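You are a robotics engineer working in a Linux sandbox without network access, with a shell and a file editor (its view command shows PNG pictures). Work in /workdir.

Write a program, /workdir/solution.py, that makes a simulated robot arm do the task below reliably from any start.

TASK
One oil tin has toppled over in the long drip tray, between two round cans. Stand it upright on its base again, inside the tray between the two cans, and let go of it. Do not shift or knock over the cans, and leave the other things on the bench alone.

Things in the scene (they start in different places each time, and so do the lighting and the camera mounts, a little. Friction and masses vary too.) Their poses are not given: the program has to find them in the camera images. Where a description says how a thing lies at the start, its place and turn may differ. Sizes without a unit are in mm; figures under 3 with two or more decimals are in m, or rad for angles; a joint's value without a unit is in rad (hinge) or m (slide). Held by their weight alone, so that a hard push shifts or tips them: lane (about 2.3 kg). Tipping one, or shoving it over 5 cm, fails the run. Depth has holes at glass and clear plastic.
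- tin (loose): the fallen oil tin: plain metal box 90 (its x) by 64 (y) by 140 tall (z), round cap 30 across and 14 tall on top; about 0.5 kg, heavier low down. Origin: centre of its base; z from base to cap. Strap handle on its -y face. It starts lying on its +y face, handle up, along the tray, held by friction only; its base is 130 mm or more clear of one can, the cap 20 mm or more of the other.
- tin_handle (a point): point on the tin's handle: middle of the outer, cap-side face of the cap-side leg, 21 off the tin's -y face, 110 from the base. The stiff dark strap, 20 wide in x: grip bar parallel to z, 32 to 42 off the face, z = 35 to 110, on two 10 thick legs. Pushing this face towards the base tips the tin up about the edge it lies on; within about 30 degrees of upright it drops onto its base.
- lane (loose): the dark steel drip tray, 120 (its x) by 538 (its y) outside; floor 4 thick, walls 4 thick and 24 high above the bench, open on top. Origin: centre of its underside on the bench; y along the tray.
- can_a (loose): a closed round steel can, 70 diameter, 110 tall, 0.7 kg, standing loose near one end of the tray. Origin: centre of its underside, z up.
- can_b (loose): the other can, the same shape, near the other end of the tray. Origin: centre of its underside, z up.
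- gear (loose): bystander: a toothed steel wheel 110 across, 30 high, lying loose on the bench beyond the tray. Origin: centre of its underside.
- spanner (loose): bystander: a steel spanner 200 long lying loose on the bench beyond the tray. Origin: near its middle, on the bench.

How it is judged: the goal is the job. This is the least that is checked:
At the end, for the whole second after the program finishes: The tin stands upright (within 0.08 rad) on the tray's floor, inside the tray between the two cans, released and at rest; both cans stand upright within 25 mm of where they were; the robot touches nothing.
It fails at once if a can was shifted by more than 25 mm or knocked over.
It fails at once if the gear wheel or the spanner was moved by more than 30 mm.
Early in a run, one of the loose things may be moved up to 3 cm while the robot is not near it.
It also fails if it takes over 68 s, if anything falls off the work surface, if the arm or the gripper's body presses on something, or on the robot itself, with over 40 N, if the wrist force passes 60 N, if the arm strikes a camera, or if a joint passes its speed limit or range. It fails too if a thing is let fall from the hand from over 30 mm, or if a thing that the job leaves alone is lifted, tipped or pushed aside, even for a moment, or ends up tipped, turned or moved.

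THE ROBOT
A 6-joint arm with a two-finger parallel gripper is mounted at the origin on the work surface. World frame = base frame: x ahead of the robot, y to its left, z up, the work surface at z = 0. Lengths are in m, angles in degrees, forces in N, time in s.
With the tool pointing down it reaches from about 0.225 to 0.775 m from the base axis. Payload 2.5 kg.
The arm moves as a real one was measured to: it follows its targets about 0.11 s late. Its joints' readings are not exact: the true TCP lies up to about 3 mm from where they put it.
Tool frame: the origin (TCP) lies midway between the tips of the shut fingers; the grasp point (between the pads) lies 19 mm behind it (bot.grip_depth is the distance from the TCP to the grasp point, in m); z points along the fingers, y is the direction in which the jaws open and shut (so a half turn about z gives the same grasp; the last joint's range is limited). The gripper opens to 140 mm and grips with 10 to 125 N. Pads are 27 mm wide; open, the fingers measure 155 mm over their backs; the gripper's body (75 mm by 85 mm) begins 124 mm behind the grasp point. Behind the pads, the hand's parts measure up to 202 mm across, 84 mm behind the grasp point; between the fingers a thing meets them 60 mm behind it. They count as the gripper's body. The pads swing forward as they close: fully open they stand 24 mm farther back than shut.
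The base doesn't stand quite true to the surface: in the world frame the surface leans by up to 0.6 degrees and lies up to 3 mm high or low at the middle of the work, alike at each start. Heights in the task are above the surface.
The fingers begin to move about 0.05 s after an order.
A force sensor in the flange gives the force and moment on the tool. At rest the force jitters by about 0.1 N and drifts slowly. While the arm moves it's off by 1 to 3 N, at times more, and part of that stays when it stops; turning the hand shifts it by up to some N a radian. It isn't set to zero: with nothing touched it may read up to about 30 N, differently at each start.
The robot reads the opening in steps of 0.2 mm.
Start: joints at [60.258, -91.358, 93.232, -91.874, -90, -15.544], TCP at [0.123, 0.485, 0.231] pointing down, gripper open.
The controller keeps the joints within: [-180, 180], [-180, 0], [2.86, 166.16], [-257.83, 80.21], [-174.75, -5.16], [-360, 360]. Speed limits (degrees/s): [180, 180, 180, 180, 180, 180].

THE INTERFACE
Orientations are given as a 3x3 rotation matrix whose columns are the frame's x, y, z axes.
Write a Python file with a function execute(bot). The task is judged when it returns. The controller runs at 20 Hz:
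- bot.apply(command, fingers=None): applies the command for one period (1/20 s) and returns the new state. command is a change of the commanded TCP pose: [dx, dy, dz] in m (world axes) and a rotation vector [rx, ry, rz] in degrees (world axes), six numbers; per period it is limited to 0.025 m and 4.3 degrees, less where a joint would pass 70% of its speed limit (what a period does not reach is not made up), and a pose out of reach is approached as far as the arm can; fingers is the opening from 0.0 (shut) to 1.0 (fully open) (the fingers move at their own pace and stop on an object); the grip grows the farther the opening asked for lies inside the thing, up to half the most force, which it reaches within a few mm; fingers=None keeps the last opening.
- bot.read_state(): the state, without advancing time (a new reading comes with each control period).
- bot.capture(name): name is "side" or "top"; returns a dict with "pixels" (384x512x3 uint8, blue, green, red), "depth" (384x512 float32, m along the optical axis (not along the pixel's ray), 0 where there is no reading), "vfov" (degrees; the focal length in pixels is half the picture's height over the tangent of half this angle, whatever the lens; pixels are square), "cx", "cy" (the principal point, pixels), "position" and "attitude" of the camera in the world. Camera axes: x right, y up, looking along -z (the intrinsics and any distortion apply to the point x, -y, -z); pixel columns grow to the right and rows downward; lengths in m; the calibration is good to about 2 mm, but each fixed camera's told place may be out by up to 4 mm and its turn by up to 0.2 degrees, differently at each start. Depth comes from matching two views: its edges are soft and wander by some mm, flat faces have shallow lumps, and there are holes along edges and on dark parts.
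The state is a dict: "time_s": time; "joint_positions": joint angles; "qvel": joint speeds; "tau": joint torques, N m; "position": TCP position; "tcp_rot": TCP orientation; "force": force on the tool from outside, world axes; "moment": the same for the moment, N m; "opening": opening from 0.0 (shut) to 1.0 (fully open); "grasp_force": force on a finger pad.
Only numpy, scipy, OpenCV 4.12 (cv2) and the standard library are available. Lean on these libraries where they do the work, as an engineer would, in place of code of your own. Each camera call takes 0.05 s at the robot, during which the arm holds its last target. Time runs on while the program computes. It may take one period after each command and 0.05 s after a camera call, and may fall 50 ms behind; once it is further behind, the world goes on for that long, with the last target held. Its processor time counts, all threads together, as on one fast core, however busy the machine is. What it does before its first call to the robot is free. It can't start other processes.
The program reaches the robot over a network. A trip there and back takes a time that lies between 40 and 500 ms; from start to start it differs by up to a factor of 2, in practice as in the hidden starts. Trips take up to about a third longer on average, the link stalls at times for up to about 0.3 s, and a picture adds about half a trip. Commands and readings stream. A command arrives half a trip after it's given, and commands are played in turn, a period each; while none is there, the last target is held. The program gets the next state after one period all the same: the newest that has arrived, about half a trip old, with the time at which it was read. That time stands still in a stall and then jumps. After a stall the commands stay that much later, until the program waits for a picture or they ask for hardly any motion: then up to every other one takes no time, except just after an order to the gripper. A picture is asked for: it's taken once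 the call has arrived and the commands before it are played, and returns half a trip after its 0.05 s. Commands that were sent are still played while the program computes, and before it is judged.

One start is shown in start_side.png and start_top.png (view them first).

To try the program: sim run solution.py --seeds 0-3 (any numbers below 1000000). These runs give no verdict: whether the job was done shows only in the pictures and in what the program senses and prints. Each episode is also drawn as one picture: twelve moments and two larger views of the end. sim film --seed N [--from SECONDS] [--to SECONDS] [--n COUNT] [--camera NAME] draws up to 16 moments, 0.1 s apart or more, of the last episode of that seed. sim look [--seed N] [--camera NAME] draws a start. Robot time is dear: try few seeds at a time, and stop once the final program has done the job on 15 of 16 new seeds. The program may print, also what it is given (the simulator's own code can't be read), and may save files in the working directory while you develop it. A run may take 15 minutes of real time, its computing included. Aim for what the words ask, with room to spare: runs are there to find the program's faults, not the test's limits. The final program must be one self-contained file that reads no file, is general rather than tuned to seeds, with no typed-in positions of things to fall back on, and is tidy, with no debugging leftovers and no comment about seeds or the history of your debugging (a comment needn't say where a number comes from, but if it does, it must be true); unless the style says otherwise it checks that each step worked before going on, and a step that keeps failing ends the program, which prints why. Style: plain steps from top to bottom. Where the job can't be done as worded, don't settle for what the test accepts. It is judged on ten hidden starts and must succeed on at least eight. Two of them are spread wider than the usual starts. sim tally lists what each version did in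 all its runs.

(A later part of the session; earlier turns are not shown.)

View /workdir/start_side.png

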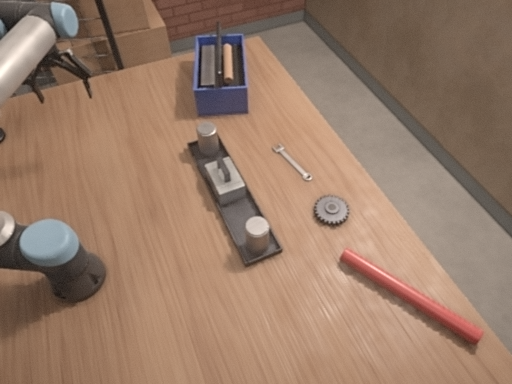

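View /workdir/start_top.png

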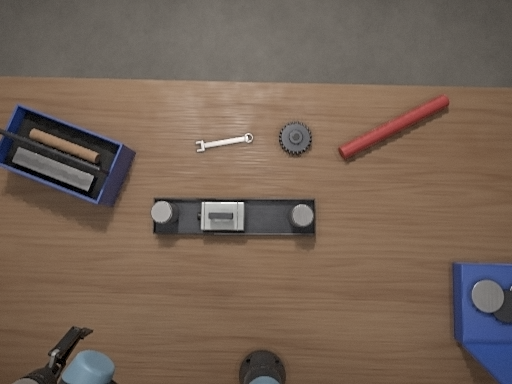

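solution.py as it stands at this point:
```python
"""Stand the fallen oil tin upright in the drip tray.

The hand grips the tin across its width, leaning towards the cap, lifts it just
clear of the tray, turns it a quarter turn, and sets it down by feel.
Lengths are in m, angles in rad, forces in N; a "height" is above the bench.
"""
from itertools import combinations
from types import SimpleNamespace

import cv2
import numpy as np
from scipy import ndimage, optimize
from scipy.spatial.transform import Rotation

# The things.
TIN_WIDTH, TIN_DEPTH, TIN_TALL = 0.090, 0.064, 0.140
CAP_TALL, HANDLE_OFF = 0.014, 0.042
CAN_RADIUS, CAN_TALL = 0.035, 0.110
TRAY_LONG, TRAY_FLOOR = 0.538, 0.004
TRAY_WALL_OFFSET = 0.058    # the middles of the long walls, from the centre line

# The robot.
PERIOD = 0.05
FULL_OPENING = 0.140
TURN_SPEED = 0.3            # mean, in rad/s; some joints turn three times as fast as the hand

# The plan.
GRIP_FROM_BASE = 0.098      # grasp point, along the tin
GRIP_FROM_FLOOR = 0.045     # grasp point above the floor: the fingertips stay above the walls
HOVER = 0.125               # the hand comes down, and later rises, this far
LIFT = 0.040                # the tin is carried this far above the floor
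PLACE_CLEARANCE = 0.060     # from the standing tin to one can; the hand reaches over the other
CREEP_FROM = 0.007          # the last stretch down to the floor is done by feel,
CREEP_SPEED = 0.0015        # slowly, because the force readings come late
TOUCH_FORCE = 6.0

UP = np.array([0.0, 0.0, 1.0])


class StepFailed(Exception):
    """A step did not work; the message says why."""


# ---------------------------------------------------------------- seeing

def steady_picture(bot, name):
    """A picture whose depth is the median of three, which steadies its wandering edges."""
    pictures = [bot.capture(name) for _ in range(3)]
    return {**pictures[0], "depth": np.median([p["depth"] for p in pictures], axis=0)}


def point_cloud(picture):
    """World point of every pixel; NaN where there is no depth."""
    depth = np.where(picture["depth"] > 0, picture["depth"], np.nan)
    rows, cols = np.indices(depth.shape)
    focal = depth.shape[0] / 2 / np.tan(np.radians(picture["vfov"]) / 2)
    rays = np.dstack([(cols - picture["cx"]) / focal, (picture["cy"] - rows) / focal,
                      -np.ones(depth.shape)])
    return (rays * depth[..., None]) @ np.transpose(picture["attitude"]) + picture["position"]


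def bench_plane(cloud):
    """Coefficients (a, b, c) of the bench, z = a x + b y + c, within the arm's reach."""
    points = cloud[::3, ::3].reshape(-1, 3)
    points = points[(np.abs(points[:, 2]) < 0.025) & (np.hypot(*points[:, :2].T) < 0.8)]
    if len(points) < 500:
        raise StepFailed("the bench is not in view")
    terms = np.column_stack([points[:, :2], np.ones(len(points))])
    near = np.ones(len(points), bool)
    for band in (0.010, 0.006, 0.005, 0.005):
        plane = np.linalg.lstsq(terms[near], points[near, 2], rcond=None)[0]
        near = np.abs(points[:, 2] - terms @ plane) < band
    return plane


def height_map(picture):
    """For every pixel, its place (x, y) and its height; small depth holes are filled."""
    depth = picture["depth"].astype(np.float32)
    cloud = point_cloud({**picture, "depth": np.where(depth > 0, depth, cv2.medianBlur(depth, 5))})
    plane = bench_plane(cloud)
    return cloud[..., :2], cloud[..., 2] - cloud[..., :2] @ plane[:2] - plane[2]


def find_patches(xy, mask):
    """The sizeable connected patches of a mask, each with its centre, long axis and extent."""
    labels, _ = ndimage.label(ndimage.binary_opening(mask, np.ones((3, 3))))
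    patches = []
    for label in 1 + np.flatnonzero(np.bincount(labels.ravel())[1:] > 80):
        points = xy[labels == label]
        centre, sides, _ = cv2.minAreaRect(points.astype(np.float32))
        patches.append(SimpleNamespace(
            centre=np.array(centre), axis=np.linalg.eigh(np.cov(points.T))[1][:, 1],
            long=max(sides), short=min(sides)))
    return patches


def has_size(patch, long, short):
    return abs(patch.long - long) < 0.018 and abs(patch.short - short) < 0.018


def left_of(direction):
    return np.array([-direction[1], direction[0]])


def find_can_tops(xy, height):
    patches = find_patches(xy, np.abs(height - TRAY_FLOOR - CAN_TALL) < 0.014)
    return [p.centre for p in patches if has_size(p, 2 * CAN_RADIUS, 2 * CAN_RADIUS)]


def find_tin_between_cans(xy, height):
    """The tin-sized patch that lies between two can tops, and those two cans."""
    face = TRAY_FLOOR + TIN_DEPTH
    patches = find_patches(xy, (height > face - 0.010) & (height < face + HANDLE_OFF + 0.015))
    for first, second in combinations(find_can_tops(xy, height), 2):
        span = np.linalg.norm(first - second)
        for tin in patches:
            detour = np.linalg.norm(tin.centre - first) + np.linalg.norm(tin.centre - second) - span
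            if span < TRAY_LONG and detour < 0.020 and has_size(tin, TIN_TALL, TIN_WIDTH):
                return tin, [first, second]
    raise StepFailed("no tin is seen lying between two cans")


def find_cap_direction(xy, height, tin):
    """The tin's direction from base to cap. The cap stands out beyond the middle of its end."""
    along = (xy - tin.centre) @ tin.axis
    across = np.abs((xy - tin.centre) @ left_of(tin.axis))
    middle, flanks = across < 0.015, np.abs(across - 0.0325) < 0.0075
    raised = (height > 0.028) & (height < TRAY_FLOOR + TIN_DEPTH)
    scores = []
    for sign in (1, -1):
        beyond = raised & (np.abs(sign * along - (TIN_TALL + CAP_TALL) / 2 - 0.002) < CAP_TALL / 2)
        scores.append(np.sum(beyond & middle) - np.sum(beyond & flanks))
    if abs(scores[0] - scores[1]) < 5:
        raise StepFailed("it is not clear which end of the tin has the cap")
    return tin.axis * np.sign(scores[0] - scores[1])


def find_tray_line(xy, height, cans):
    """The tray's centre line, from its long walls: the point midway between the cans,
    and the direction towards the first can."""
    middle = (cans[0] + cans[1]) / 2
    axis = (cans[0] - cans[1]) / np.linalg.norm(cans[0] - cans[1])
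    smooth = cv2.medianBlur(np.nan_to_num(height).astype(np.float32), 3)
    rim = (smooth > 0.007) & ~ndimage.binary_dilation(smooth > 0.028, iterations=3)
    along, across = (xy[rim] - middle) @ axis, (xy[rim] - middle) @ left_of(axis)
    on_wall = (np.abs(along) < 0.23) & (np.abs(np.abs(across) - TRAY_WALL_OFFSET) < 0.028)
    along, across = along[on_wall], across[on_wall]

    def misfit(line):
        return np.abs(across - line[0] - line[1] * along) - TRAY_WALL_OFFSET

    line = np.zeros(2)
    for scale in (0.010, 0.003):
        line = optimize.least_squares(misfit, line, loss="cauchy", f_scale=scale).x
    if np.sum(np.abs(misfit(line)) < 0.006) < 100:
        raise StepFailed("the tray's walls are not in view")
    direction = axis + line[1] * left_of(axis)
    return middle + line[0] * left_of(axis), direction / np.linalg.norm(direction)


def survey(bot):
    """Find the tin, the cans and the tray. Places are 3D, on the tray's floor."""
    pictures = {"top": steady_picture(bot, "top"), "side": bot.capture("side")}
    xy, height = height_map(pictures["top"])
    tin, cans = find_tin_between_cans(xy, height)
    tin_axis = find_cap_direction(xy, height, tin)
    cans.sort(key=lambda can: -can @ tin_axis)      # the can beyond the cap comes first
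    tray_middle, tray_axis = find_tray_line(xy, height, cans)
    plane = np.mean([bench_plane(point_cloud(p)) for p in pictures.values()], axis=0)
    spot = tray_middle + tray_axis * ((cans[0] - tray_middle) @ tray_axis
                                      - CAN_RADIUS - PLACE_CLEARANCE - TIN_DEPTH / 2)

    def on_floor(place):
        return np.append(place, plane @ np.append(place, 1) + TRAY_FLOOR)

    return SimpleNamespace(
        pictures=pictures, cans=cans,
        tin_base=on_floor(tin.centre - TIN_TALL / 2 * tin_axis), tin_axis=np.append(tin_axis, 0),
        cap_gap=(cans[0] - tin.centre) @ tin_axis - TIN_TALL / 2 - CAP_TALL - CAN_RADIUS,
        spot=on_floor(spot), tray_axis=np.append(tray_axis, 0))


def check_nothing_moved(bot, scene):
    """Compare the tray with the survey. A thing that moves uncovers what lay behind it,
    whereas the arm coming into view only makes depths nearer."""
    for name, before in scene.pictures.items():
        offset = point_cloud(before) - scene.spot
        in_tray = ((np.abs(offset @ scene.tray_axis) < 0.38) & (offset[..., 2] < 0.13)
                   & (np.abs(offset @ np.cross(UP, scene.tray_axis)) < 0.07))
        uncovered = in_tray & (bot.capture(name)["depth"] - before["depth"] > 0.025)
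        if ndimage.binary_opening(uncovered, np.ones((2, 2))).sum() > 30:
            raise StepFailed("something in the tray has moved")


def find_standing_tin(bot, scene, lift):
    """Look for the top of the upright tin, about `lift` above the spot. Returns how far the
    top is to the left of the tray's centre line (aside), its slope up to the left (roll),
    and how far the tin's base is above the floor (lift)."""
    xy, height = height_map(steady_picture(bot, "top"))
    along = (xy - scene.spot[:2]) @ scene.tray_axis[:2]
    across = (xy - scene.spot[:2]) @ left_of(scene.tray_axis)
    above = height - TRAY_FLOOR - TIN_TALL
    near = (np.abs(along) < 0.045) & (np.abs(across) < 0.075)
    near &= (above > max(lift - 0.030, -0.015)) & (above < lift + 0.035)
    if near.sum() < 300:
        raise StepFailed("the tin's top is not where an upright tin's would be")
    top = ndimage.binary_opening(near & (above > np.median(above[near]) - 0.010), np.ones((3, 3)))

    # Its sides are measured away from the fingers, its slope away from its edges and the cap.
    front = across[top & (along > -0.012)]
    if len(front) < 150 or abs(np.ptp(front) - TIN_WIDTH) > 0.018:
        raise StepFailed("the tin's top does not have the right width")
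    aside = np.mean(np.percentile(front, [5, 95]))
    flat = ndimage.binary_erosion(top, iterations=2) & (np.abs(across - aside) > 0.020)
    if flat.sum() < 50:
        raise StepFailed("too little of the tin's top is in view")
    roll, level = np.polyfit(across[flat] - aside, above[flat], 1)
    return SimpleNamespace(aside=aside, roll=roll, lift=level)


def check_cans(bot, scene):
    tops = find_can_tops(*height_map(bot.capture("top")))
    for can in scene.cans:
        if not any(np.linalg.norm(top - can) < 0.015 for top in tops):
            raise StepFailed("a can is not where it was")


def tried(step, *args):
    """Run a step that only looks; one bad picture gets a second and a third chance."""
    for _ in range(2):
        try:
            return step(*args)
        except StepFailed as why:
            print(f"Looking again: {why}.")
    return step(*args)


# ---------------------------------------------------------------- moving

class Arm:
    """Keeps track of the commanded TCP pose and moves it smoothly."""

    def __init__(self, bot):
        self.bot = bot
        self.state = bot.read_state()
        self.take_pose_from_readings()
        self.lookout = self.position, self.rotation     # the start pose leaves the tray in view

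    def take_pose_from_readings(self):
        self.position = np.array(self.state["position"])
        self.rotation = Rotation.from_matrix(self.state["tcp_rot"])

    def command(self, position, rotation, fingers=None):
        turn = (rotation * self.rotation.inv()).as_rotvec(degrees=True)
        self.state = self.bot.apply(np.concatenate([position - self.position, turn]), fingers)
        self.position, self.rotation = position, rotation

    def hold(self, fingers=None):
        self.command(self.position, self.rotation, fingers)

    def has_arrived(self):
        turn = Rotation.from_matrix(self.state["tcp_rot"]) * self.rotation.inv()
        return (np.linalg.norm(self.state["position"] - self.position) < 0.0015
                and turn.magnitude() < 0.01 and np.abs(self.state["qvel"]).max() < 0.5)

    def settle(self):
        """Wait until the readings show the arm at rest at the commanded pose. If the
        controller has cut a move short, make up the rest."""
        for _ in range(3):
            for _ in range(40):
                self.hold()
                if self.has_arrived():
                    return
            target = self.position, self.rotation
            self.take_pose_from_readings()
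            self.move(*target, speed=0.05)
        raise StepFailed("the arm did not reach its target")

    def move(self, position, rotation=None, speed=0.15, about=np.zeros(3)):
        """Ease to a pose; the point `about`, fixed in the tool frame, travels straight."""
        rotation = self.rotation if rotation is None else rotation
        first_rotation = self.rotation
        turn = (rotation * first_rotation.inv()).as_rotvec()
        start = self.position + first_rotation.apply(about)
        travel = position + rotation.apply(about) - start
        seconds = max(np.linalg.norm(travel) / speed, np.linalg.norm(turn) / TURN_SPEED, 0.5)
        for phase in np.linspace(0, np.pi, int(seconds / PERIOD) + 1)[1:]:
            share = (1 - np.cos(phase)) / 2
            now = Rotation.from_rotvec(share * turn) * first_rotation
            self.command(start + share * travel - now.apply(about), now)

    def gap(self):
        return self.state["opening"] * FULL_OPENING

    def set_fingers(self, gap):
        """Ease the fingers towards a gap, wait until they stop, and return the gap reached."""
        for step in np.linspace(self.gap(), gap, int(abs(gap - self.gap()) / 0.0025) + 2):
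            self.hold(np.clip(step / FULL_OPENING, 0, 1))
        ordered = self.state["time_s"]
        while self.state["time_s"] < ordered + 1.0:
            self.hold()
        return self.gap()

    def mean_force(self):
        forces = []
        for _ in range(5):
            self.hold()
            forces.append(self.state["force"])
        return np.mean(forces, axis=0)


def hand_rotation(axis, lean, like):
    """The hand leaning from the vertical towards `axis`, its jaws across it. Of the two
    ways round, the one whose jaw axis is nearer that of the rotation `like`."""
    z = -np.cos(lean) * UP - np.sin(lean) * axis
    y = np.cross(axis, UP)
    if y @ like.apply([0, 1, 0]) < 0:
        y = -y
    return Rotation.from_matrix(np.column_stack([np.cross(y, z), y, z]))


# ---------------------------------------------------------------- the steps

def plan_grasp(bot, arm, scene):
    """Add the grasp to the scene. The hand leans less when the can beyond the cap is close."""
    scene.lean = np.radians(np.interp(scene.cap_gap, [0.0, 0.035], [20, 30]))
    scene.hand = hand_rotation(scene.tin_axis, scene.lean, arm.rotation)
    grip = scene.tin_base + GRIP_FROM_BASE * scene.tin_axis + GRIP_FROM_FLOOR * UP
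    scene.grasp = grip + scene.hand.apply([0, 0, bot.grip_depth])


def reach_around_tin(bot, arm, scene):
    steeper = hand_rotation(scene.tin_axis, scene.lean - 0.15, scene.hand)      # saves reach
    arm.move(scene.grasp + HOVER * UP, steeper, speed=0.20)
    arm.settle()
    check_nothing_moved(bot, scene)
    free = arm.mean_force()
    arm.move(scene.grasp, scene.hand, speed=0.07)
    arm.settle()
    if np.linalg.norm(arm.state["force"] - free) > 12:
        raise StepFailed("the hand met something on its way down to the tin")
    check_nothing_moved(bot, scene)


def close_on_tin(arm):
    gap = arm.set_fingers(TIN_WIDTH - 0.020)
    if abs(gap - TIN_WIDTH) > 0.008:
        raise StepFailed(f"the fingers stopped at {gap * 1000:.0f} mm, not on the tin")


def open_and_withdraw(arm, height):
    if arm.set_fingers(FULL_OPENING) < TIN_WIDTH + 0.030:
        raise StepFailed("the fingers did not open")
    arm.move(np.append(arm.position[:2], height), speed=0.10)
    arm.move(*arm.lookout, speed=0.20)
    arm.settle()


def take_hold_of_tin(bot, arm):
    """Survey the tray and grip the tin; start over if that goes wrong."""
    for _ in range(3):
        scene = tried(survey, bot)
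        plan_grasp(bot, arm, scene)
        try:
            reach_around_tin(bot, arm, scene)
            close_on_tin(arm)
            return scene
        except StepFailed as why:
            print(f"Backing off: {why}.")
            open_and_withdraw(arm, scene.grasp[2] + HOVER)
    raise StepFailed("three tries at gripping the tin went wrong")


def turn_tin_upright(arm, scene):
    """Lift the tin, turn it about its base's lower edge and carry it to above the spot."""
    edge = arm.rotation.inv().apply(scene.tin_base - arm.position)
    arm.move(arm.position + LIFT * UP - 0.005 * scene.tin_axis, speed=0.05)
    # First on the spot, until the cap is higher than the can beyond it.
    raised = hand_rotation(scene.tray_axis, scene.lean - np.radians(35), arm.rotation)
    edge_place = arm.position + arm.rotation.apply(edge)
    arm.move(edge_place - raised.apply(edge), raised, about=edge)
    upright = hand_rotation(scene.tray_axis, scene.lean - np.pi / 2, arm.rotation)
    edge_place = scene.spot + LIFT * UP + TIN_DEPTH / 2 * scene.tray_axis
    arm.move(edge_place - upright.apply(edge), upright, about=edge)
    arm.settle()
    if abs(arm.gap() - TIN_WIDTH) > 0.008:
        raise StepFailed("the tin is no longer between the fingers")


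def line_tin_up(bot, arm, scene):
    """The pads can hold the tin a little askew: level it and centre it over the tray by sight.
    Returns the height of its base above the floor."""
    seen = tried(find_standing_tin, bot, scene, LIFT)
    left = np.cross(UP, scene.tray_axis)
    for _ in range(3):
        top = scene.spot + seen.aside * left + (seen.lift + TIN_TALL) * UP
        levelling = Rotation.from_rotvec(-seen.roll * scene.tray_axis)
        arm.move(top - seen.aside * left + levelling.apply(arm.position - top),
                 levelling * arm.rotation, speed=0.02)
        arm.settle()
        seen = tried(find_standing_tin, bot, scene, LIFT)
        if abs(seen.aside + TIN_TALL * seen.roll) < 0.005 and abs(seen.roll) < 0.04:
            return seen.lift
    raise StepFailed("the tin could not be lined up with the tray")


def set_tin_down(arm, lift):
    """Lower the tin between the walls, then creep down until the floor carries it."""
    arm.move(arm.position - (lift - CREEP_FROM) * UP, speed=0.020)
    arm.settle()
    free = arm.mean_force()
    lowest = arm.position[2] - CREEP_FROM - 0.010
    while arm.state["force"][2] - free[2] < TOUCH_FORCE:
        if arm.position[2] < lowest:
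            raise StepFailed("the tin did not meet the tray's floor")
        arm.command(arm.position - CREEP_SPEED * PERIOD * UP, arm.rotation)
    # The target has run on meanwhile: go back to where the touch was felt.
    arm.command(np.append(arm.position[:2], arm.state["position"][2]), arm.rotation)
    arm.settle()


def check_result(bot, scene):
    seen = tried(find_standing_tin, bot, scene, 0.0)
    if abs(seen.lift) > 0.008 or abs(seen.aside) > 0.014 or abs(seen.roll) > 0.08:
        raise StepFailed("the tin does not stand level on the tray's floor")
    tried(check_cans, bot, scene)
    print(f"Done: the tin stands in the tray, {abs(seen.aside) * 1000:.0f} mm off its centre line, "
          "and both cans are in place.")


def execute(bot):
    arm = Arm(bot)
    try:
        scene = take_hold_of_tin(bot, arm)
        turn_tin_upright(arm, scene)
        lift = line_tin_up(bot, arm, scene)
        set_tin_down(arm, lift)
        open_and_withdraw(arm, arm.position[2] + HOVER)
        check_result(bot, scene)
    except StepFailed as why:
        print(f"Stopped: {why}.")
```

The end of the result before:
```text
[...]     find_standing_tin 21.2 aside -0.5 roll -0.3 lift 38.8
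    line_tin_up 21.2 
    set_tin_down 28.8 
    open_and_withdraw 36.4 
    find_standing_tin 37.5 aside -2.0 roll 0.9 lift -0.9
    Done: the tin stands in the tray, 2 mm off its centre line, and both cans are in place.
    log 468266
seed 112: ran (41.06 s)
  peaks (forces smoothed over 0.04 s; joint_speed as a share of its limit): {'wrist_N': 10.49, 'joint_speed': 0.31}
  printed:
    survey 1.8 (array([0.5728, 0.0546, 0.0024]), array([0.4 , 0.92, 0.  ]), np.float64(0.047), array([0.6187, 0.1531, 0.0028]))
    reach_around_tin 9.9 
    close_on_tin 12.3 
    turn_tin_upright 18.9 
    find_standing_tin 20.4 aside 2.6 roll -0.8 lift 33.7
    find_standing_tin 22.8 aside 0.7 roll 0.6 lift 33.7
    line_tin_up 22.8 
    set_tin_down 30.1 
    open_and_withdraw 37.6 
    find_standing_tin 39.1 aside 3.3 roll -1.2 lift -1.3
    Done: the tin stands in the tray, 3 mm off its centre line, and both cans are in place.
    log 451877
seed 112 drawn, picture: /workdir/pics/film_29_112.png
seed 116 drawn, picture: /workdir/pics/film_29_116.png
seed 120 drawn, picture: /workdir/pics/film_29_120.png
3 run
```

```bash
cd /workdir; python - <<'E'
s=open('solution.py').read()
def rep(a,b):
    global s
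    assert s.count(a)==1,a
    s=s.replace(a,b)
def between(a,b,new):
    global s
    i=s.index(a);j=s.index(b,i);s=s[:i]+new+s[j:]
between("def open_and_withdraw","def take_hold",'''def open_and_rise(arm, height):
    if arm.set_fingers(FULL_OPENING) < TIN_WIDTH + 0.030:
        raise StepFailed("the fingers did not open")
    arm.move(np.append(arm.position[:2], height), speed=0.10)


def go_to_lookout(arm):
    arm.move(*arm.lookout, speed=0.20)
    arm.settle()


''')
rep("            open_and_withdraw(arm, scene.grasp[2] + HOVER)\n","            open_and_rise(arm, scene.grasp[2] + HOVER)\n            go_to_lookout(arm)\n")
rep("""        open_and_withdraw(arm, arm.position[2] + HOVER)
        check_result(bot, scene)
""","""        open_and_rise(arm, arm.position[2] + HOVER)
        check_result(bot, arm, scene)
""")
rep("def check_result(bot, scene):\n","""def check_result(bot, arm, scene):
    if arm.state["time_s"] > LAST_LOOK_BY:
        raise StepFailed("the tin is set down, but there is no time left to check it")
    go_to_lookout(arm)
""")
rep("TOUCH_FORCE = 6.0\n","TOUCH_FORCE = 6.0\nLAST_LOOK_BY = 57.0         # s; setting off any later for the final check risks the time limit\n")
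rep("""    def gap(self):
        return""","""    def gap(self):
        \"\"\"The distance between the pads.\"\"\"
        return""")
open('solution.py','w').write(s)
E
cat solution.py; awk 'length>100' solution.py; python -m pyflakes solution.py
```

```bash
cd /workdir; sim run solution.py --seeds 2000-2007
```

```text
"""Stand the fallen oil tin upright in the drip tray.

The hand grips the tin across its width, leaning towards the cap, lifts it just
clear of the tray, turns it a quarter turn, and sets it down by feel.
Lengths are in m, angles in rad, forces in N; a "height" is above the bench.
"""
from itertools import combinations
from types import SimpleNamespace

import cv2
import numpy as np
from scipy import ndimage, optimize
from scipy.spatial.transform import Rotation

# The things.
TIN_WIDTH, TIN_DEPTH, TIN_TALL = 0.090, 0.064, 0.140
CAP_TALL, HANDLE_OFF = 0.014, 0.042
CAN_RADIUS, CAN_TALL = 0.035, 0.110
TRAY_LONG, TRAY_FLOOR = 0.538, 0.004
TRAY_WALL_OFFSET = 0.058    # the middles of the long walls, from the centre line

# The robot.
PERIOD = 0.05
FULL_OPENING = 0.140
TURN_SPEED = 0.3            # mean, in rad/s; some joints turn three times as fast as the hand

# The plan.
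GRIP_FROM_BASE = 0.098      # grasp point, along the tin
GRIP_FROM_FLOOR = 0.045     # grasp point above the floor: the fingertips stay above the walls
HOVER = 0.125               # the hand comes down, and later rises, this far
LIFT = 0.040                # the tin is carried this far above the floor
PLACE_CLEARANCE = 0.060     # from the standing tin to one can; the hand reaches over the other
CREEP_FROM = 0.007          # the last stretch down to the floor is done by feel,
CREEP_SPEED = 0.0015        # slowly, because the force readings come late
TOUCH_FORCE = 6.0
LAST_LOOK_BY = 57.0         # s; setting off any later for the final check risks the time limit

UP = np.array([0.0, 0.0, 1.0])


class StepFailed(Exception):
    """A step did not work; the message says why."""


# ---------------------------------------------------------------- seeing

def steady_picture(bot, name):
    """A picture whose depth is the median of three, which steadies its wandering edges."""
    pictures = [bot.capture(name) for _ in range(3)]
    return {**pictures[0], "depth": np.median([p["depth"] for p in pictures], axis=0)}


def point_cloud(picture):
    """World point of every pixel; NaN where there is no depth."""
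    depth = np.where(picture["depth"] > 0, picture["depth"], np.nan)
    rows, cols = np.indices(depth.shape)
    focal = depth.shape[0] / 2 / np.tan(np.radians(picture["vfov"]) / 2)
    rays = np.dstack([(cols - picture["cx"]) / focal, (picture["cy"] - rows) / focal,
                      -np.ones(depth.shape)])
    return (rays * depth[..., None]) @ np.transpose(picture["attitude"]) + picture["position"]


def bench_plane(cloud):
    """Coefficients (a, b, c) of the bench, z = a x + b y + c, within the arm's reach."""
    points = cloud[::3, ::3].reshape(-1, 3)
    points = points[(np.abs(points[:, 2]) < 0.025) & (np.hypot(*points[:, :2].T) < 0.8)]
    if len(points) < 500:
        raise StepFailed("the bench is not in view")
    terms = np.column_stack([points[:, :2], np.ones(len(points))])
    near = np.ones(len(points), bool)
    for band in (0.010, 0.006, 0.005, 0.005):
        plane = np.linalg.lstsq(terms[near], points[near, 2], rcond=None)[0]
        near = np.abs(points[:, 2] - terms @ plane) < band
    return plane


def height_map(picture):
    """For every pixel, its place (x, y) and its height; small depth holes are filled."""
    depth = picture["depth"].astype(np.float32)
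    cloud = point_cloud({**picture, "depth": np.where(depth > 0, depth, cv2.medianBlur(depth, 5))})
    plane = bench_plane(cloud)
    return cloud[..., :2], cloud[..., 2] - cloud[..., :2] @ plane[:2] - plane[2]


def find_patches(xy, mask):
    """The sizeable connected patches of a mask, each with its centre, long axis and extent."""
    labels, _ = ndimage.label(ndimage.binary_opening(mask, np.ones((3, 3))))
    patches = []
    for label in 1 + np.flatnonzero(np.bincount(labels.ravel())[1:] > 80):
        points = xy[labels == label]
        centre, sides, _ = cv2.minAreaRect(points.astype(np.float32))
        patches.append(SimpleNamespace(
            centre=np.array(centre), axis=np.linalg.eigh(np.cov(points.T))[1][:, 1],
            long=max(sides), short=min(sides)))
    return patches


def has_size(patch, long, short):
    return abs(patch.long - long) < 0.018 and abs(patch.short - short) < 0.018


def left_of(direction):
    return np.array([-direction[1], direction[0]])


def find_can_tops(xy, height):
    patches = find_patches(xy, np.abs(height - TRAY_FLOOR - CAN_TALL) < 0.014)
    return [p.centre for p in patches if has_size(p, 2 * CAN_RADIUS, 2 * CAN_RADIUS)]


def find_tin_between_cans(xy, height):
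    """The tin-sized patch that lies between two can tops, and those two cans."""
    face = TRAY_FLOOR + TIN_DEPTH
    patches = find_patches(xy, (height > face - 0.010) & (height < face + HANDLE_OFF + 0.015))
    for first, second in combinations(find_can_tops(xy, height), 2):
        span = np.linalg.norm(first - second)
        for tin in patches:
            detour = np.linalg.norm(tin.centre - first) + np.linalg.norm(tin.centre - second) - span
            if span < TRAY_LONG and detour < 0.020 and has_size(tin, TIN_TALL, TIN_WIDTH):
                return tin, [first, second]
    raise StepFailed("no tin is seen lying between two cans")


def find_cap_direction(xy, height, tin):
    """The tin's direction from base to cap. The cap stands out beyond the middle of its end."""
    along = (xy - tin.centre) @ tin.axis
    across = np.abs((xy - tin.centre) @ left_of(tin.axis))
    middle, flanks = across < 0.015, np.abs(across - 0.0325) < 0.0075
    raised = (height > 0.028) & (height < TRAY_FLOOR + TIN_DEPTH)
    scores = []
    for sign in (1, -1):
        beyond = raised & (np.abs(sign * along - (TIN_TALL + CAP_TALL) / 2 - 0.002) < CAP_TALL / 2)
        scores.append(np.sum(beyond & middle) - np.sum(beyond & flanks))
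    if abs(scores[0] - scores[1]) < 5:
        raise StepFailed("it is not clear which end of the tin has the cap")
    return tin.axis * np.sign(scores[0] - scores[1])


def find_tray_line(xy, height, cans):
    """The tray's centre line, from its long walls: the point midway between the cans,
    and the direction towards the first can."""
    middle = (cans[0] + cans[1]) / 2
    axis = (cans[0] - cans[1]) / np.linalg.norm(cans[0] - cans[1])
    smooth = cv2.medianBlur(np.nan_to_num(height).astype(np.float32), 3)
    rim = (smooth > 0.007) & ~ndimage.binary_dilation(smooth > 0.028, iterations=3)
    along, across = (xy[rim] - middle) @ axis, (xy[rim] - middle) @ left_of(axis)
    on_wall = (np.abs(along) < 0.23) & (np.abs(np.abs(across) - TRAY_WALL_OFFSET) < 0.028)
    along, across = along[on_wall], across[on_wall]

    def misfit(line):
        return np.abs(across - line[0] - line[1] * along) - TRAY_WALL_OFFSET

    line = np.zeros(2)
    for scale in (0.010, 0.003):
        line = optimize.least_squares(misfit, line, loss="cauchy", f_scale=scale).x
    if np.sum(np.abs(misfit(line)) < 0.006) < 100:
        raise StepFailed("the tray's walls are not in view")
    direction = axis + line[1] * left_of(axis)
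    return middle + line[0] * left_of(axis), direction / np.linalg.norm(direction)


def survey(bot):
    """Find the tin, the cans and the tray. Places are 3D, on the tray's floor."""
    pictures = {"top": steady_picture(bot, "top"), "side": bot.capture("side")}
    xy, height = height_map(pictures["top"])
    tin, cans = find_tin_between_cans(xy, height)
    tin_axis = find_cap_direction(xy, height, tin)
    cans.sort(key=lambda can: -can @ tin_axis)      # the can beyond the cap comes first
    tray_middle, tray_axis = find_tray_line(xy, height, cans)
    plane = np.mean([bench_plane(point_cloud(p)) for p in pictures.values()], axis=0)
    spot = tray_middle + tray_axis * ((cans[0] - tray_middle) @ tray_axis
                                      - CAN_RADIUS - PLACE_CLEARANCE - TIN_DEPTH / 2)

    def on_floor(place):
        return np.append(place, plane @ np.append(place, 1) + TRAY_FLOOR)

    return SimpleNamespace(
        pictures=pictures, cans=cans,
        tin_base=on_floor(tin.centre - TIN_TALL / 2 * tin_axis), tin_axis=np.append(tin_axis, 0),
        cap_gap=(cans[0] - tin.centre) @ tin_axis - TIN_TALL / 2 - CAP_TALL - CAN_RADIUS,
        spot=on_floor(spot), tray_axis=np.append(tray_axis, 0))


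def check_nothing_moved(bot, scene):
    """Compare the tray with the survey. A thing that moves uncovers what lay behind it,
    whereas the arm coming into view only makes depths nearer."""
    for name, before in scene.pictures.items():
        offset = point_cloud(before) - scene.spot
        in_tray = ((np.abs(offset @ scene.tray_axis) < 0.38) & (offset[..., 2] < 0.13)
                   & (np.abs(offset @ np.cross(UP, scene.tray_axis)) < 0.07))
        uncovered = in_tray & (bot.capture(name)["depth"] - before["depth"] > 0.025)
        if ndimage.binary_opening(uncovered, np.ones((2, 2))).sum() > 30:
            raise StepFailed("something in the tray has moved")


def find_standing_tin(bot, scene, lift):
    """Look for the top of the upright tin, about `lift` above the spot. Returns how far the
    top is to the left of the tray's centre line (aside), its slope up to the left (roll),
    and how far the tin's base is above the floor (lift)."""
    xy, height = height_map(steady_picture(bot, "top"))
    along = (xy - scene.spot[:2]) @ scene.tray_axis[:2]
    across = (xy - scene.spot[:2]) @ left_of(scene.tray_axis)
    above = height - TRAY_FLOOR - TIN_TALL
    near = (np.abs(along) < 0.045) & (np.abs(across) < 0.075)
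    near &= (above > max(lift - 0.030, -0.015)) & (above < lift + 0.035)
    if near.sum() < 300:
        raise StepFailed("the tin's top is not where an upright tin's would be")
    top = ndimage.binary_opening(near & (above > np.median(above[near]) - 0.010), np.ones((3, 3)))

    # Its sides are measured away from the fingers, its slope away from its edges and the cap.
    front = across[top & (along > -0.012)]
    if len(front) < 150 or abs(np.ptp(front) - TIN_WIDTH) > 0.018:
        raise StepFailed("the tin's top does not have the right width")
    aside = np.mean(np.percentile(front, [5, 95]))
    flat = ndimage.binary_erosion(top, iterations=2) & (np.abs(across - aside) > 0.020)
    if flat.sum() < 50:
        raise StepFailed("too little of the tin's top is in view")
    roll, level = np.polyfit(across[flat] - aside, above[flat], 1)
    return SimpleNamespace(aside=aside, roll=roll, lift=level)


def check_cans(bot, scene):
    tops = find_can_tops(*height_map(bot.capture("top")))
    for can in scene.cans:
        if not any(np.linalg.norm(top - can) < 0.015 for top in tops):
            raise StepFailed("a can is not where it was")


def tried(step, *args):
    """Run a step that only looks; one bad picture gets a second and a third chance."""
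    for _ in range(2):
        try:
            return step(*args)
        except StepFailed as why:
            print(f"Looking again: {why}.")
    return step(*args)


# ---------------------------------------------------------------- moving

class Arm:
    """Keeps track of the commanded TCP pose and moves it smoothly."""

    def __init__(self, bot):
        self.bot = bot
        self.state = bot.read_state()
        self.take_pose_from_readings()
        self.lookout = self.position, self.rotation     # the start pose leaves the tray in view

    def take_pose_from_readings(self):
        self.position = np.array(self.state["position"])
        self.rotation = Rotation.from_matrix(self.state["tcp_rot"])

    def command(self, position, rotation, fingers=None):
        turn = (rotation * self.rotation.inv()).as_rotvec(degrees=True)
        self.state = self.bot.apply(np.concatenate([position - self.position, turn]), fingers)
        self.position, self.rotation = position, rotation

    def hold(self, fingers=None):
        self.command(self.position, self.rotation, fingers)

    def has_arrived(self):
        turn = Rotation.from_matrix(self.state["tcp_rot"]) * self.rotation.inv()
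        return (np.linalg.norm(self.state["position"] - self.position) < 0.0015
                and turn.magnitude() < 0.01 and np.abs(self.state["qvel"]).max() < 0.5)

    def settle(self):
        """Wait until the readings show the arm at rest at the commanded pose. If the
        controller has cut a move short, make up the rest."""
        for _ in range(3):
            for _ in range(40):
                self.hold()
                if self.has_arrived():
                    return
            target = self.position, self.rotation
            self.take_pose_from_readings()
            self.move(*target, speed=0.05)
        raise StepFailed("the arm did not reach its target")

    def move(self, position, rotation=None, speed=0.15, about=np.zeros(3)):
        """Ease to a pose; the point `about`, fixed in the tool frame, travels straight."""
        rotation = self.rotation if rotation is None else rotation
        first_rotation = self.rotation
        turn = (rotation * first_rotation.inv()).as_rotvec()
        start = self.position + first_rotation.apply(about)
        travel = position + rotation.apply(about) - start
        seconds = max(np.linalg.norm(travel) / speed, np.linalg.norm(turn) / TURN_SPEED, 0.5)
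        for phase in np.linspace(0, np.pi, int(seconds / PERIOD) + 1)[1:]:
            share = (1 - np.cos(phase)) / 2
            now = Rotation.from_rotvec(share * turn) * first_rotation
            self.command(start + share * travel - now.apply(about), now)

    def gap(self):
        """The distance between the pads."""
        return self.state["opening"] * FULL_OPENING

    def set_fingers(self, gap):
        """Ease the fingers towards a gap, wait until they stop, and return the gap reached."""
        for step in np.linspace(self.gap(), gap, int(abs(gap - self.gap()) / 0.0025) + 2):
            self.hold(np.clip(step / FULL_OPENING, 0, 1))
        ordered = self.state["time_s"]
        while self.state["time_s"] < ordered + 1.0:
            self.hold()
        return self.gap()

    def mean_force(self):
        forces = []
        for _ in range(5):
            self.hold()
            forces.append(self.state["force"])
        return np.mean(forces, axis=0)


def hand_rotation(axis, lean, like):
    """The hand leaning from the vertical towards `axis`, its jaws across it. Of the two
    ways round, the one whose jaw axis is nearer that of the rotation `like`."""
    z = -np.cos(lean) * UP - np.sin(lean) * axis
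    y = np.cross(axis, UP)
    if y @ like.apply([0, 1, 0]) < 0:
        y = -y
    return Rotation.from_matrix(np.column_stack([np.cross(y, z), y, z]))


# ---------------------------------------------------------------- the steps

def plan_grasp(bot, arm, scene):
    """Add the grasp to the scene. The hand leans less when the can beyond the cap is close."""
    scene.lean = np.radians(np.interp(scene.cap_gap, [0.0, 0.035], [20, 30]))
    scene.hand = hand_rotation(scene.tin_axis, scene.lean, arm.rotation)
    grip = scene.tin_base + GRIP_FROM_BASE * scene.tin_axis + GRIP_FROM_FLOOR * UP
    scene.grasp = grip + scene.hand.apply([0, 0, bot.grip_depth])


def reach_around_tin(bot, arm, scene):
    steeper = hand_rotation(scene.tin_axis, scene.lean - 0.15, scene.hand)      # saves reach
    arm.move(scene.grasp + HOVER * UP, steeper, speed=0.20)
    arm.settle()
    check_nothing_moved(bot, scene)
    free = arm.mean_force()
    arm.move(scene.grasp, scene.hand, speed=0.07)
    arm.settle()
    if np.linalg.norm(arm.state["force"] - free) > 12:
        raise StepFailed("the hand met something on its way down to the tin")
    check_nothing_moved(bot, scene)


def close_on_tin(arm):
    gap = arm.set_fingers(TIN_WIDTH - 0.020)
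    if abs(gap - TIN_WIDTH) > 0.008:
        raise StepFailed(f"the fingers stopped at {gap * 1000:.0f} mm, not on the tin")


def open_and_rise(arm, height):
    if arm.set_fingers(FULL_OPENING) < TIN_WIDTH + 0.030:
        raise StepFailed("the fingers did not open")
    arm.move(np.append(arm.position[:2], height), speed=0.10)


def go_to_lookout(arm):
    arm.move(*arm.lookout, speed=0.20)
    arm.settle()


def take_hold_of_tin(bot, arm):
    """Survey the tray and grip the tin; start over if that goes wrong."""
    for _ in range(3):
        scene = tried(survey, bot)
        plan_grasp(bot, arm, scene)
        try:
            reach_around_tin(bot, arm, scene)
            close_on_tin(arm)
            return scene
        except StepFailed as why:
            print(f"Backing off: {why}.")
            open_and_rise(arm, scene.grasp[2] + HOVER)
            go_to_lookout(arm)
    raise StepFailed("three tries at gripping the tin went wrong")


def turn_tin_upright(arm, scene):
    """Lift the tin, turn it about its base's lower edge and carry it to above the spot."""
    edge = arm.rotation.inv().apply(scene.tin_base - arm.position)
    arm.move(arm.position + LIFT * UP - 0.005 * scene.tin_axis, speed=0.05)
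    # First on the spot, until the cap is higher than the can beyond it.
    raised = hand_rotation(scene.tray_axis, scene.lean - np.radians(35), arm.rotation)
    edge_place = arm.position + arm.rotation.apply(edge)
    arm.move(edge_place - raised.apply(edge), raised, about=edge)
    upright = hand_rotation(scene.tray_axis, scene.lean - np.pi / 2, arm.rotation)
    edge_place = scene.spot + LIFT * UP + TIN_DEPTH / 2 * scene.tray_axis
    arm.move(edge_place - upright.apply(edge), upright, about=edge)
    arm.settle()
    if abs(arm.gap() - TIN_WIDTH) > 0.008:
        raise StepFailed("the tin is no longer between the fingers")


def line_tin_up(bot, arm, scene):
    """The pads can hold the tin a little askew: level it and centre it over the tray by sight.
    Returns the height of its base above the floor."""
    seen = tried(find_standing_tin, bot, scene, LIFT)
    left = np.cross(UP, scene.tray_axis)
    for _ in range(3):
        top = scene.spot + seen.aside * left + (seen.lift + TIN_TALL) * UP
        levelling = Rotation.from_rotvec(-seen.roll * scene.tray_axis)
        arm.move(top - seen.aside * left + levelling.apply(arm.position - top),
                 levelling * arm.rotation, speed=0.02)
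        arm.settle()
        seen = tried(find_standing_tin, bot, scene, LIFT)
        if abs(seen.aside + TIN_TALL * seen.roll) < 0.005 and abs(seen.roll) < 0.04:
            return seen.lift
    raise StepFailed("the tin could not be lined up with the tray")


def set_tin_down(arm, lift):
    """Lower the tin between the walls, then creep down until the floor carries it."""
    arm.move(arm.position - (lift - CREEP_FROM) * UP, speed=0.020)
    arm.settle()
    free = arm.mean_force()
    lowest = arm.position[2] - CREEP_FROM - 0.010
    while arm.state["force"][2] - free[2] < TOUCH_FORCE:
        if arm.position[2] < lowest:
            raise StepFailed("the tin did not meet the tray's floor")
        arm.command(arm.position - CREEP_SPEED * PERIOD * UP, arm.rotation)
    # The target has run on meanwhile: go back to where the touch was felt.
    arm.command(np.append(arm.position[:2], arm.state["position"][2]), arm.rotation)
    arm.settle()


def check_result(bot, arm, scene):
    if arm.state["time_s"] > LAST_LOOK_BY:
        raise StepFailed("the tin is set down, but there is no time left to check it")
    go_to_lookout(arm)
    seen = tried(find_standing_tin, bot, scene, 0.0)
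    if abs(seen.lift) > 0.008 or abs(seen.aside) > 0.014 or abs(seen.roll) > 0.08:
        raise StepFailed("the tin does not stand level on the tray's floor")
    tried(check_cans, bot, scene)
    print(f"Done: the tin stands in the tray, {abs(seen.aside) * 1000:.0f} mm off its centre line, "
          "and both cans are in place.")


def execute(bot):
    arm = Arm(bot)
    try:
        scene = take_hold_of_tin(bot, arm)
        turn_tin_upright(arm, scene)
        lift = line_tin_up(bot, arm, scene)
        set_tin_down(arm, lift)
        open_and_rise(arm, arm.position[2] + HOVER)
        check_result(bot, arm, scene)
    except StepFailed as why:
        print(f"Stopped: {why}.")
```

```text
seed 2000: ran (38.33 s)
  peaks (forces smoothed over 0.04 s; joint_speed as a share of its limit): {'wrist_N': 16.81, 'joint_speed': 0.42}
  printed:
    Done: the tin stands in the tray, 1 mm off its centre line, and both cans are in place.
seed 2001: ran (42.08 s)
  peaks (forces smoothed over 0.04 s; joint_speed as a share of its limit): {'wrist_N': 12.89, 'joint_speed': 0.4}
  printed:
    Done: the tin stands in the tray, 0 mm off its centre line, and both cans are in place.
seed 2002: ran (35.96 s)
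  peaks (forces smoothed over 0.04 s; joint_speed as a share of its limit): {'wrist_N': 10.35, 'joint_speed': 0.25}
  printed:
    Done: the tin stands in the tray, 3 mm off its centre line, and both cans are in place.
seed 2003: ran (40.0 s)
  peaks (forces smoothed over 0.04 s; joint_speed as a share of its limit): {'wrist_N': 11.83, 'joint_speed': 0.32}
  printed:
    Done: the tin stands in the tray, 2 mm off its centre line, and both cans are in place.
seed 2004: ran (38.81 s)
  peaks (forces smoothed over 0.04 s; joint_speed as a share of its limit): {'wrist_N': 17.74, 'joint_speed': 0.53}
  printed:
    Done: the tin stands in the tray, 0 mm off its centre line, and both cans are in place.
seed 2005: ran (37.28 s)
  peaks (forces smoothed over 0.04 s; joint_speed as a share of its limit): {'wrist_N': 10.26, 'joint_speed': 0.33}
  printed:
    Done: the tin stands in the tray, 3 mm off its centre line, and both cans are in place.
seed 2006: ran (36.54 s)
  peaks (forces smoothed over 0.04 s; joint_speed as a share of its limit): {'wrist_N': 11.77, 'joint_speed': 0.32}
  printed:
    Done: the tin stands in the tray, 2 mm off its centre line, and both cans are in place.
seed 2007: ran (40.28 s)
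  peaks (forces smoothed over 0.04 s; joint_speed as a share of its limit): {'wrist_N': 11.76, 'joint_speed': 0.42}
  printed:
    Done: the tin stands in the tray, 0 mm off its centre line, and both cans are in place.
seed 2000 drawn, picture: /workdir/pics/film_37_2000.png
seed 2001 drawn, picture: /workdir/pics/film_37_2001.png
seed 2002 drawn, picture: /workdir/pics/film_37_2002.png
seed 2003 drawn, picture: /workdir/pics/film_37_2003.png
seed 2004 drawn, picture: /workdir/pics/film_37_2004.png
seed 2005 drawn, picture: /workdir/pics/film_37_2005.png
seed 2006 drawn, picture: /workdir/pics/film_37_2006.png
seed 2007 drawn, picture: /workdir/pics/film_37_2007.png
8 run
```

```bash
cd /workdir; sim run solution.py --seeds 2008-2015 | grep -v "drawn\|printed"; python - <<'E'
import cv2,glob,numpy as np
fs=sorted(glob.glob('pics/film_*_20[01][0-9].png'),key=lambda f:f[-8:]);print(len(fs))
T=[]
for f in fs:
    im=cv2.imread(f);a=im[675:,:600][90:340,130:480];b=im[675:,600:][70:390,170:450]
    b=cv2.resize(b,(219,250),interpolation=cv2.INTER_AREA);t=np.hstack([a,b]);cv2.putText(t,f[-8:-4],(4,18),0,.6,(0,255,255),2);T.append(t)
T+= [T[0]*0]*2
cv2.imwrite('v.png',np.vstack([np.hstack(T[i:i+3]) for i in range(0,18,3)]))
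E
```

View /workdir/v.png

```text
seed 2008: ran (39.83 s)
  peaks (forces smoothed over 0.04 s; joint_speed as a share of its limit): {'wrist_N': 11.45, 'joint_speed': 0.32}
    Done: the tin stands in the tray, 0 mm off its centre line, and both cans are in place.
seed 2009: ran (39.86 s)
  peaks (forces smoothed over 0.04 s; joint_speed as a share of its limit): {'wrist_N': 18.32, 'joint_speed': 0.34}
    Done: the tin stands in the tray, 1 mm off its centre line, and both cans are in place.
seed 2010: ran (40.59 s)
  peaks (forces smoothed over 0.04 s; joint_speed as a share of its limit): {'wrist_N': 12.43, 'joint_speed': 0.32}
    Done: the tin stands in the tray, 3 mm off its centre line, and both cans are in place.
seed 2011: ran (38.42 s)
  peaks (forces smoothed over 0.04 s; joint_speed as a share of its limit): {'wrist_N': 9.71, 'joint_speed': 0.36}
    Done: the tin stands in the tray, 0 mm off its centre line, and both cans are in place.
seed 2012: ran (37.0 s)
  peaks (forces smoothed over 0.04 s; joint_speed as a share of its limit): {'wrist_N': 12.85, 'joint_speed': 0.44}
    Done: the tin stands in the tray, 0 mm off its centre line, and both cans are in place.
seed 2013: ran (41.56 s)
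  peaks (forces smoothed over 0.04 s; joint_speed as a share of its limit): {'wrist_N': 12.85, 'joint_speed': 0.46}
    Done: the tin stands in the tray, 1 mm off its centre line, and both cans are in place.
seed 2014: ran (37.1 s)
  peaks (forces smoothed over 0.04 s; joint_speed as a share of its limit): {'wrist_N': 11.68, 'joint_speed': 0.37}
    Done: the tin stands in the tray, 1 mm off its centre line, and both cans are in place.
seed 2015: ran (39.71 s)
  peaks (forces smoothed over 0.04 s; joint_speed as a share of its limit): {'wrist_N': 14.6, 'joint_speed': 0.4}
    Done: the tin stands in the tray, 2 mm off its centre line, and both cans are in place.
8 run
16
```

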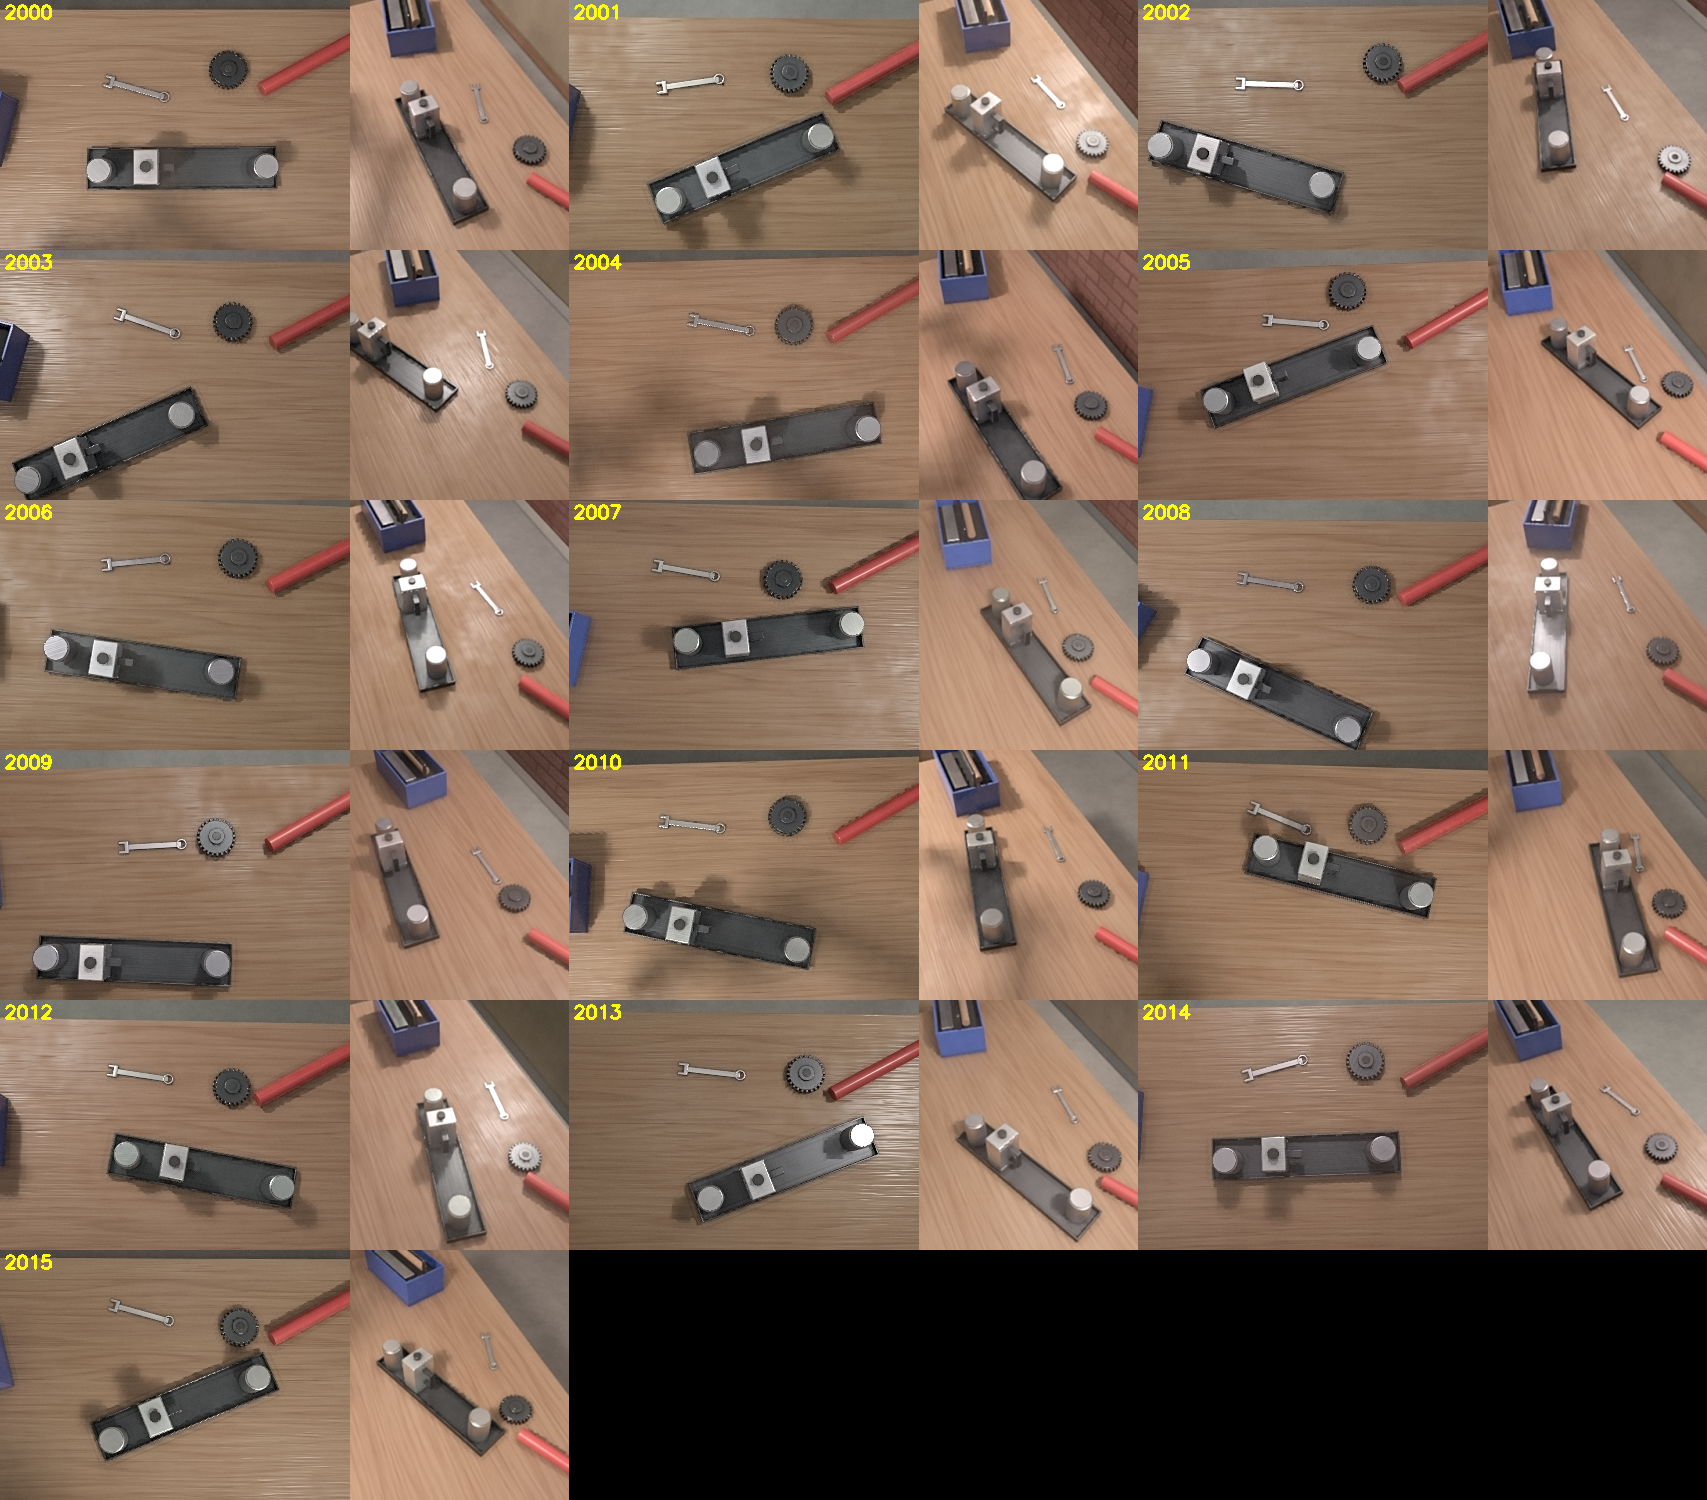

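```bash
cd /workdir; sim tally; mkdir -p dev && mv grab.py viz.py p1.py kin.py reach.py off.py wrap*.py dev.py devf.py plot.py rect.py tilt.py cap.py keep.py v.png data dev/; rm -rf __pycache__; ls
```

```text
version 1, grab.py: 6 runs, on seeds 0-5; peak wrist force 0 N, highest fall 0 mm, largest shift of a thing to be left alone 0 mm
version 2, dev.py: 1 runs, on seeds 0; peak wrist force 12 N, highest fall 0 mm, largest shift of a thing to be left alone 0 mm
version 3, dev.py: 4 runs, on seeds 114,118,131,135; peak wrist force 17 N, highest fall 0 mm, largest shift of a thing to be left alone 0 mm
version 4, grab.py: 14 runs, on seeds 100-113; peak wrist force 0 N, highest fall 0 mm, largest shift of a thing to be left alone 0 mm
version 5, devf.py: 1 runs, on seeds 131; peak wrist force 10 N, highest fall 0 mm, largest shift of a thing to be left alone 0 mm
version 6, dev.py: 3 runs, on seeds 112,116,120; peak wrist force 14 N, highest fall 0 mm, largest shift of a thing to be left alone 0 mm
version 7, solution.py as it stands: 16 runs, on seeds 2000-2015; peak wrist force 18 N, highest fall 0 mm, largest shift of a thing to be left alone 0 mm
dev
pics
solution.py
start_side.png
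start_top.png
```

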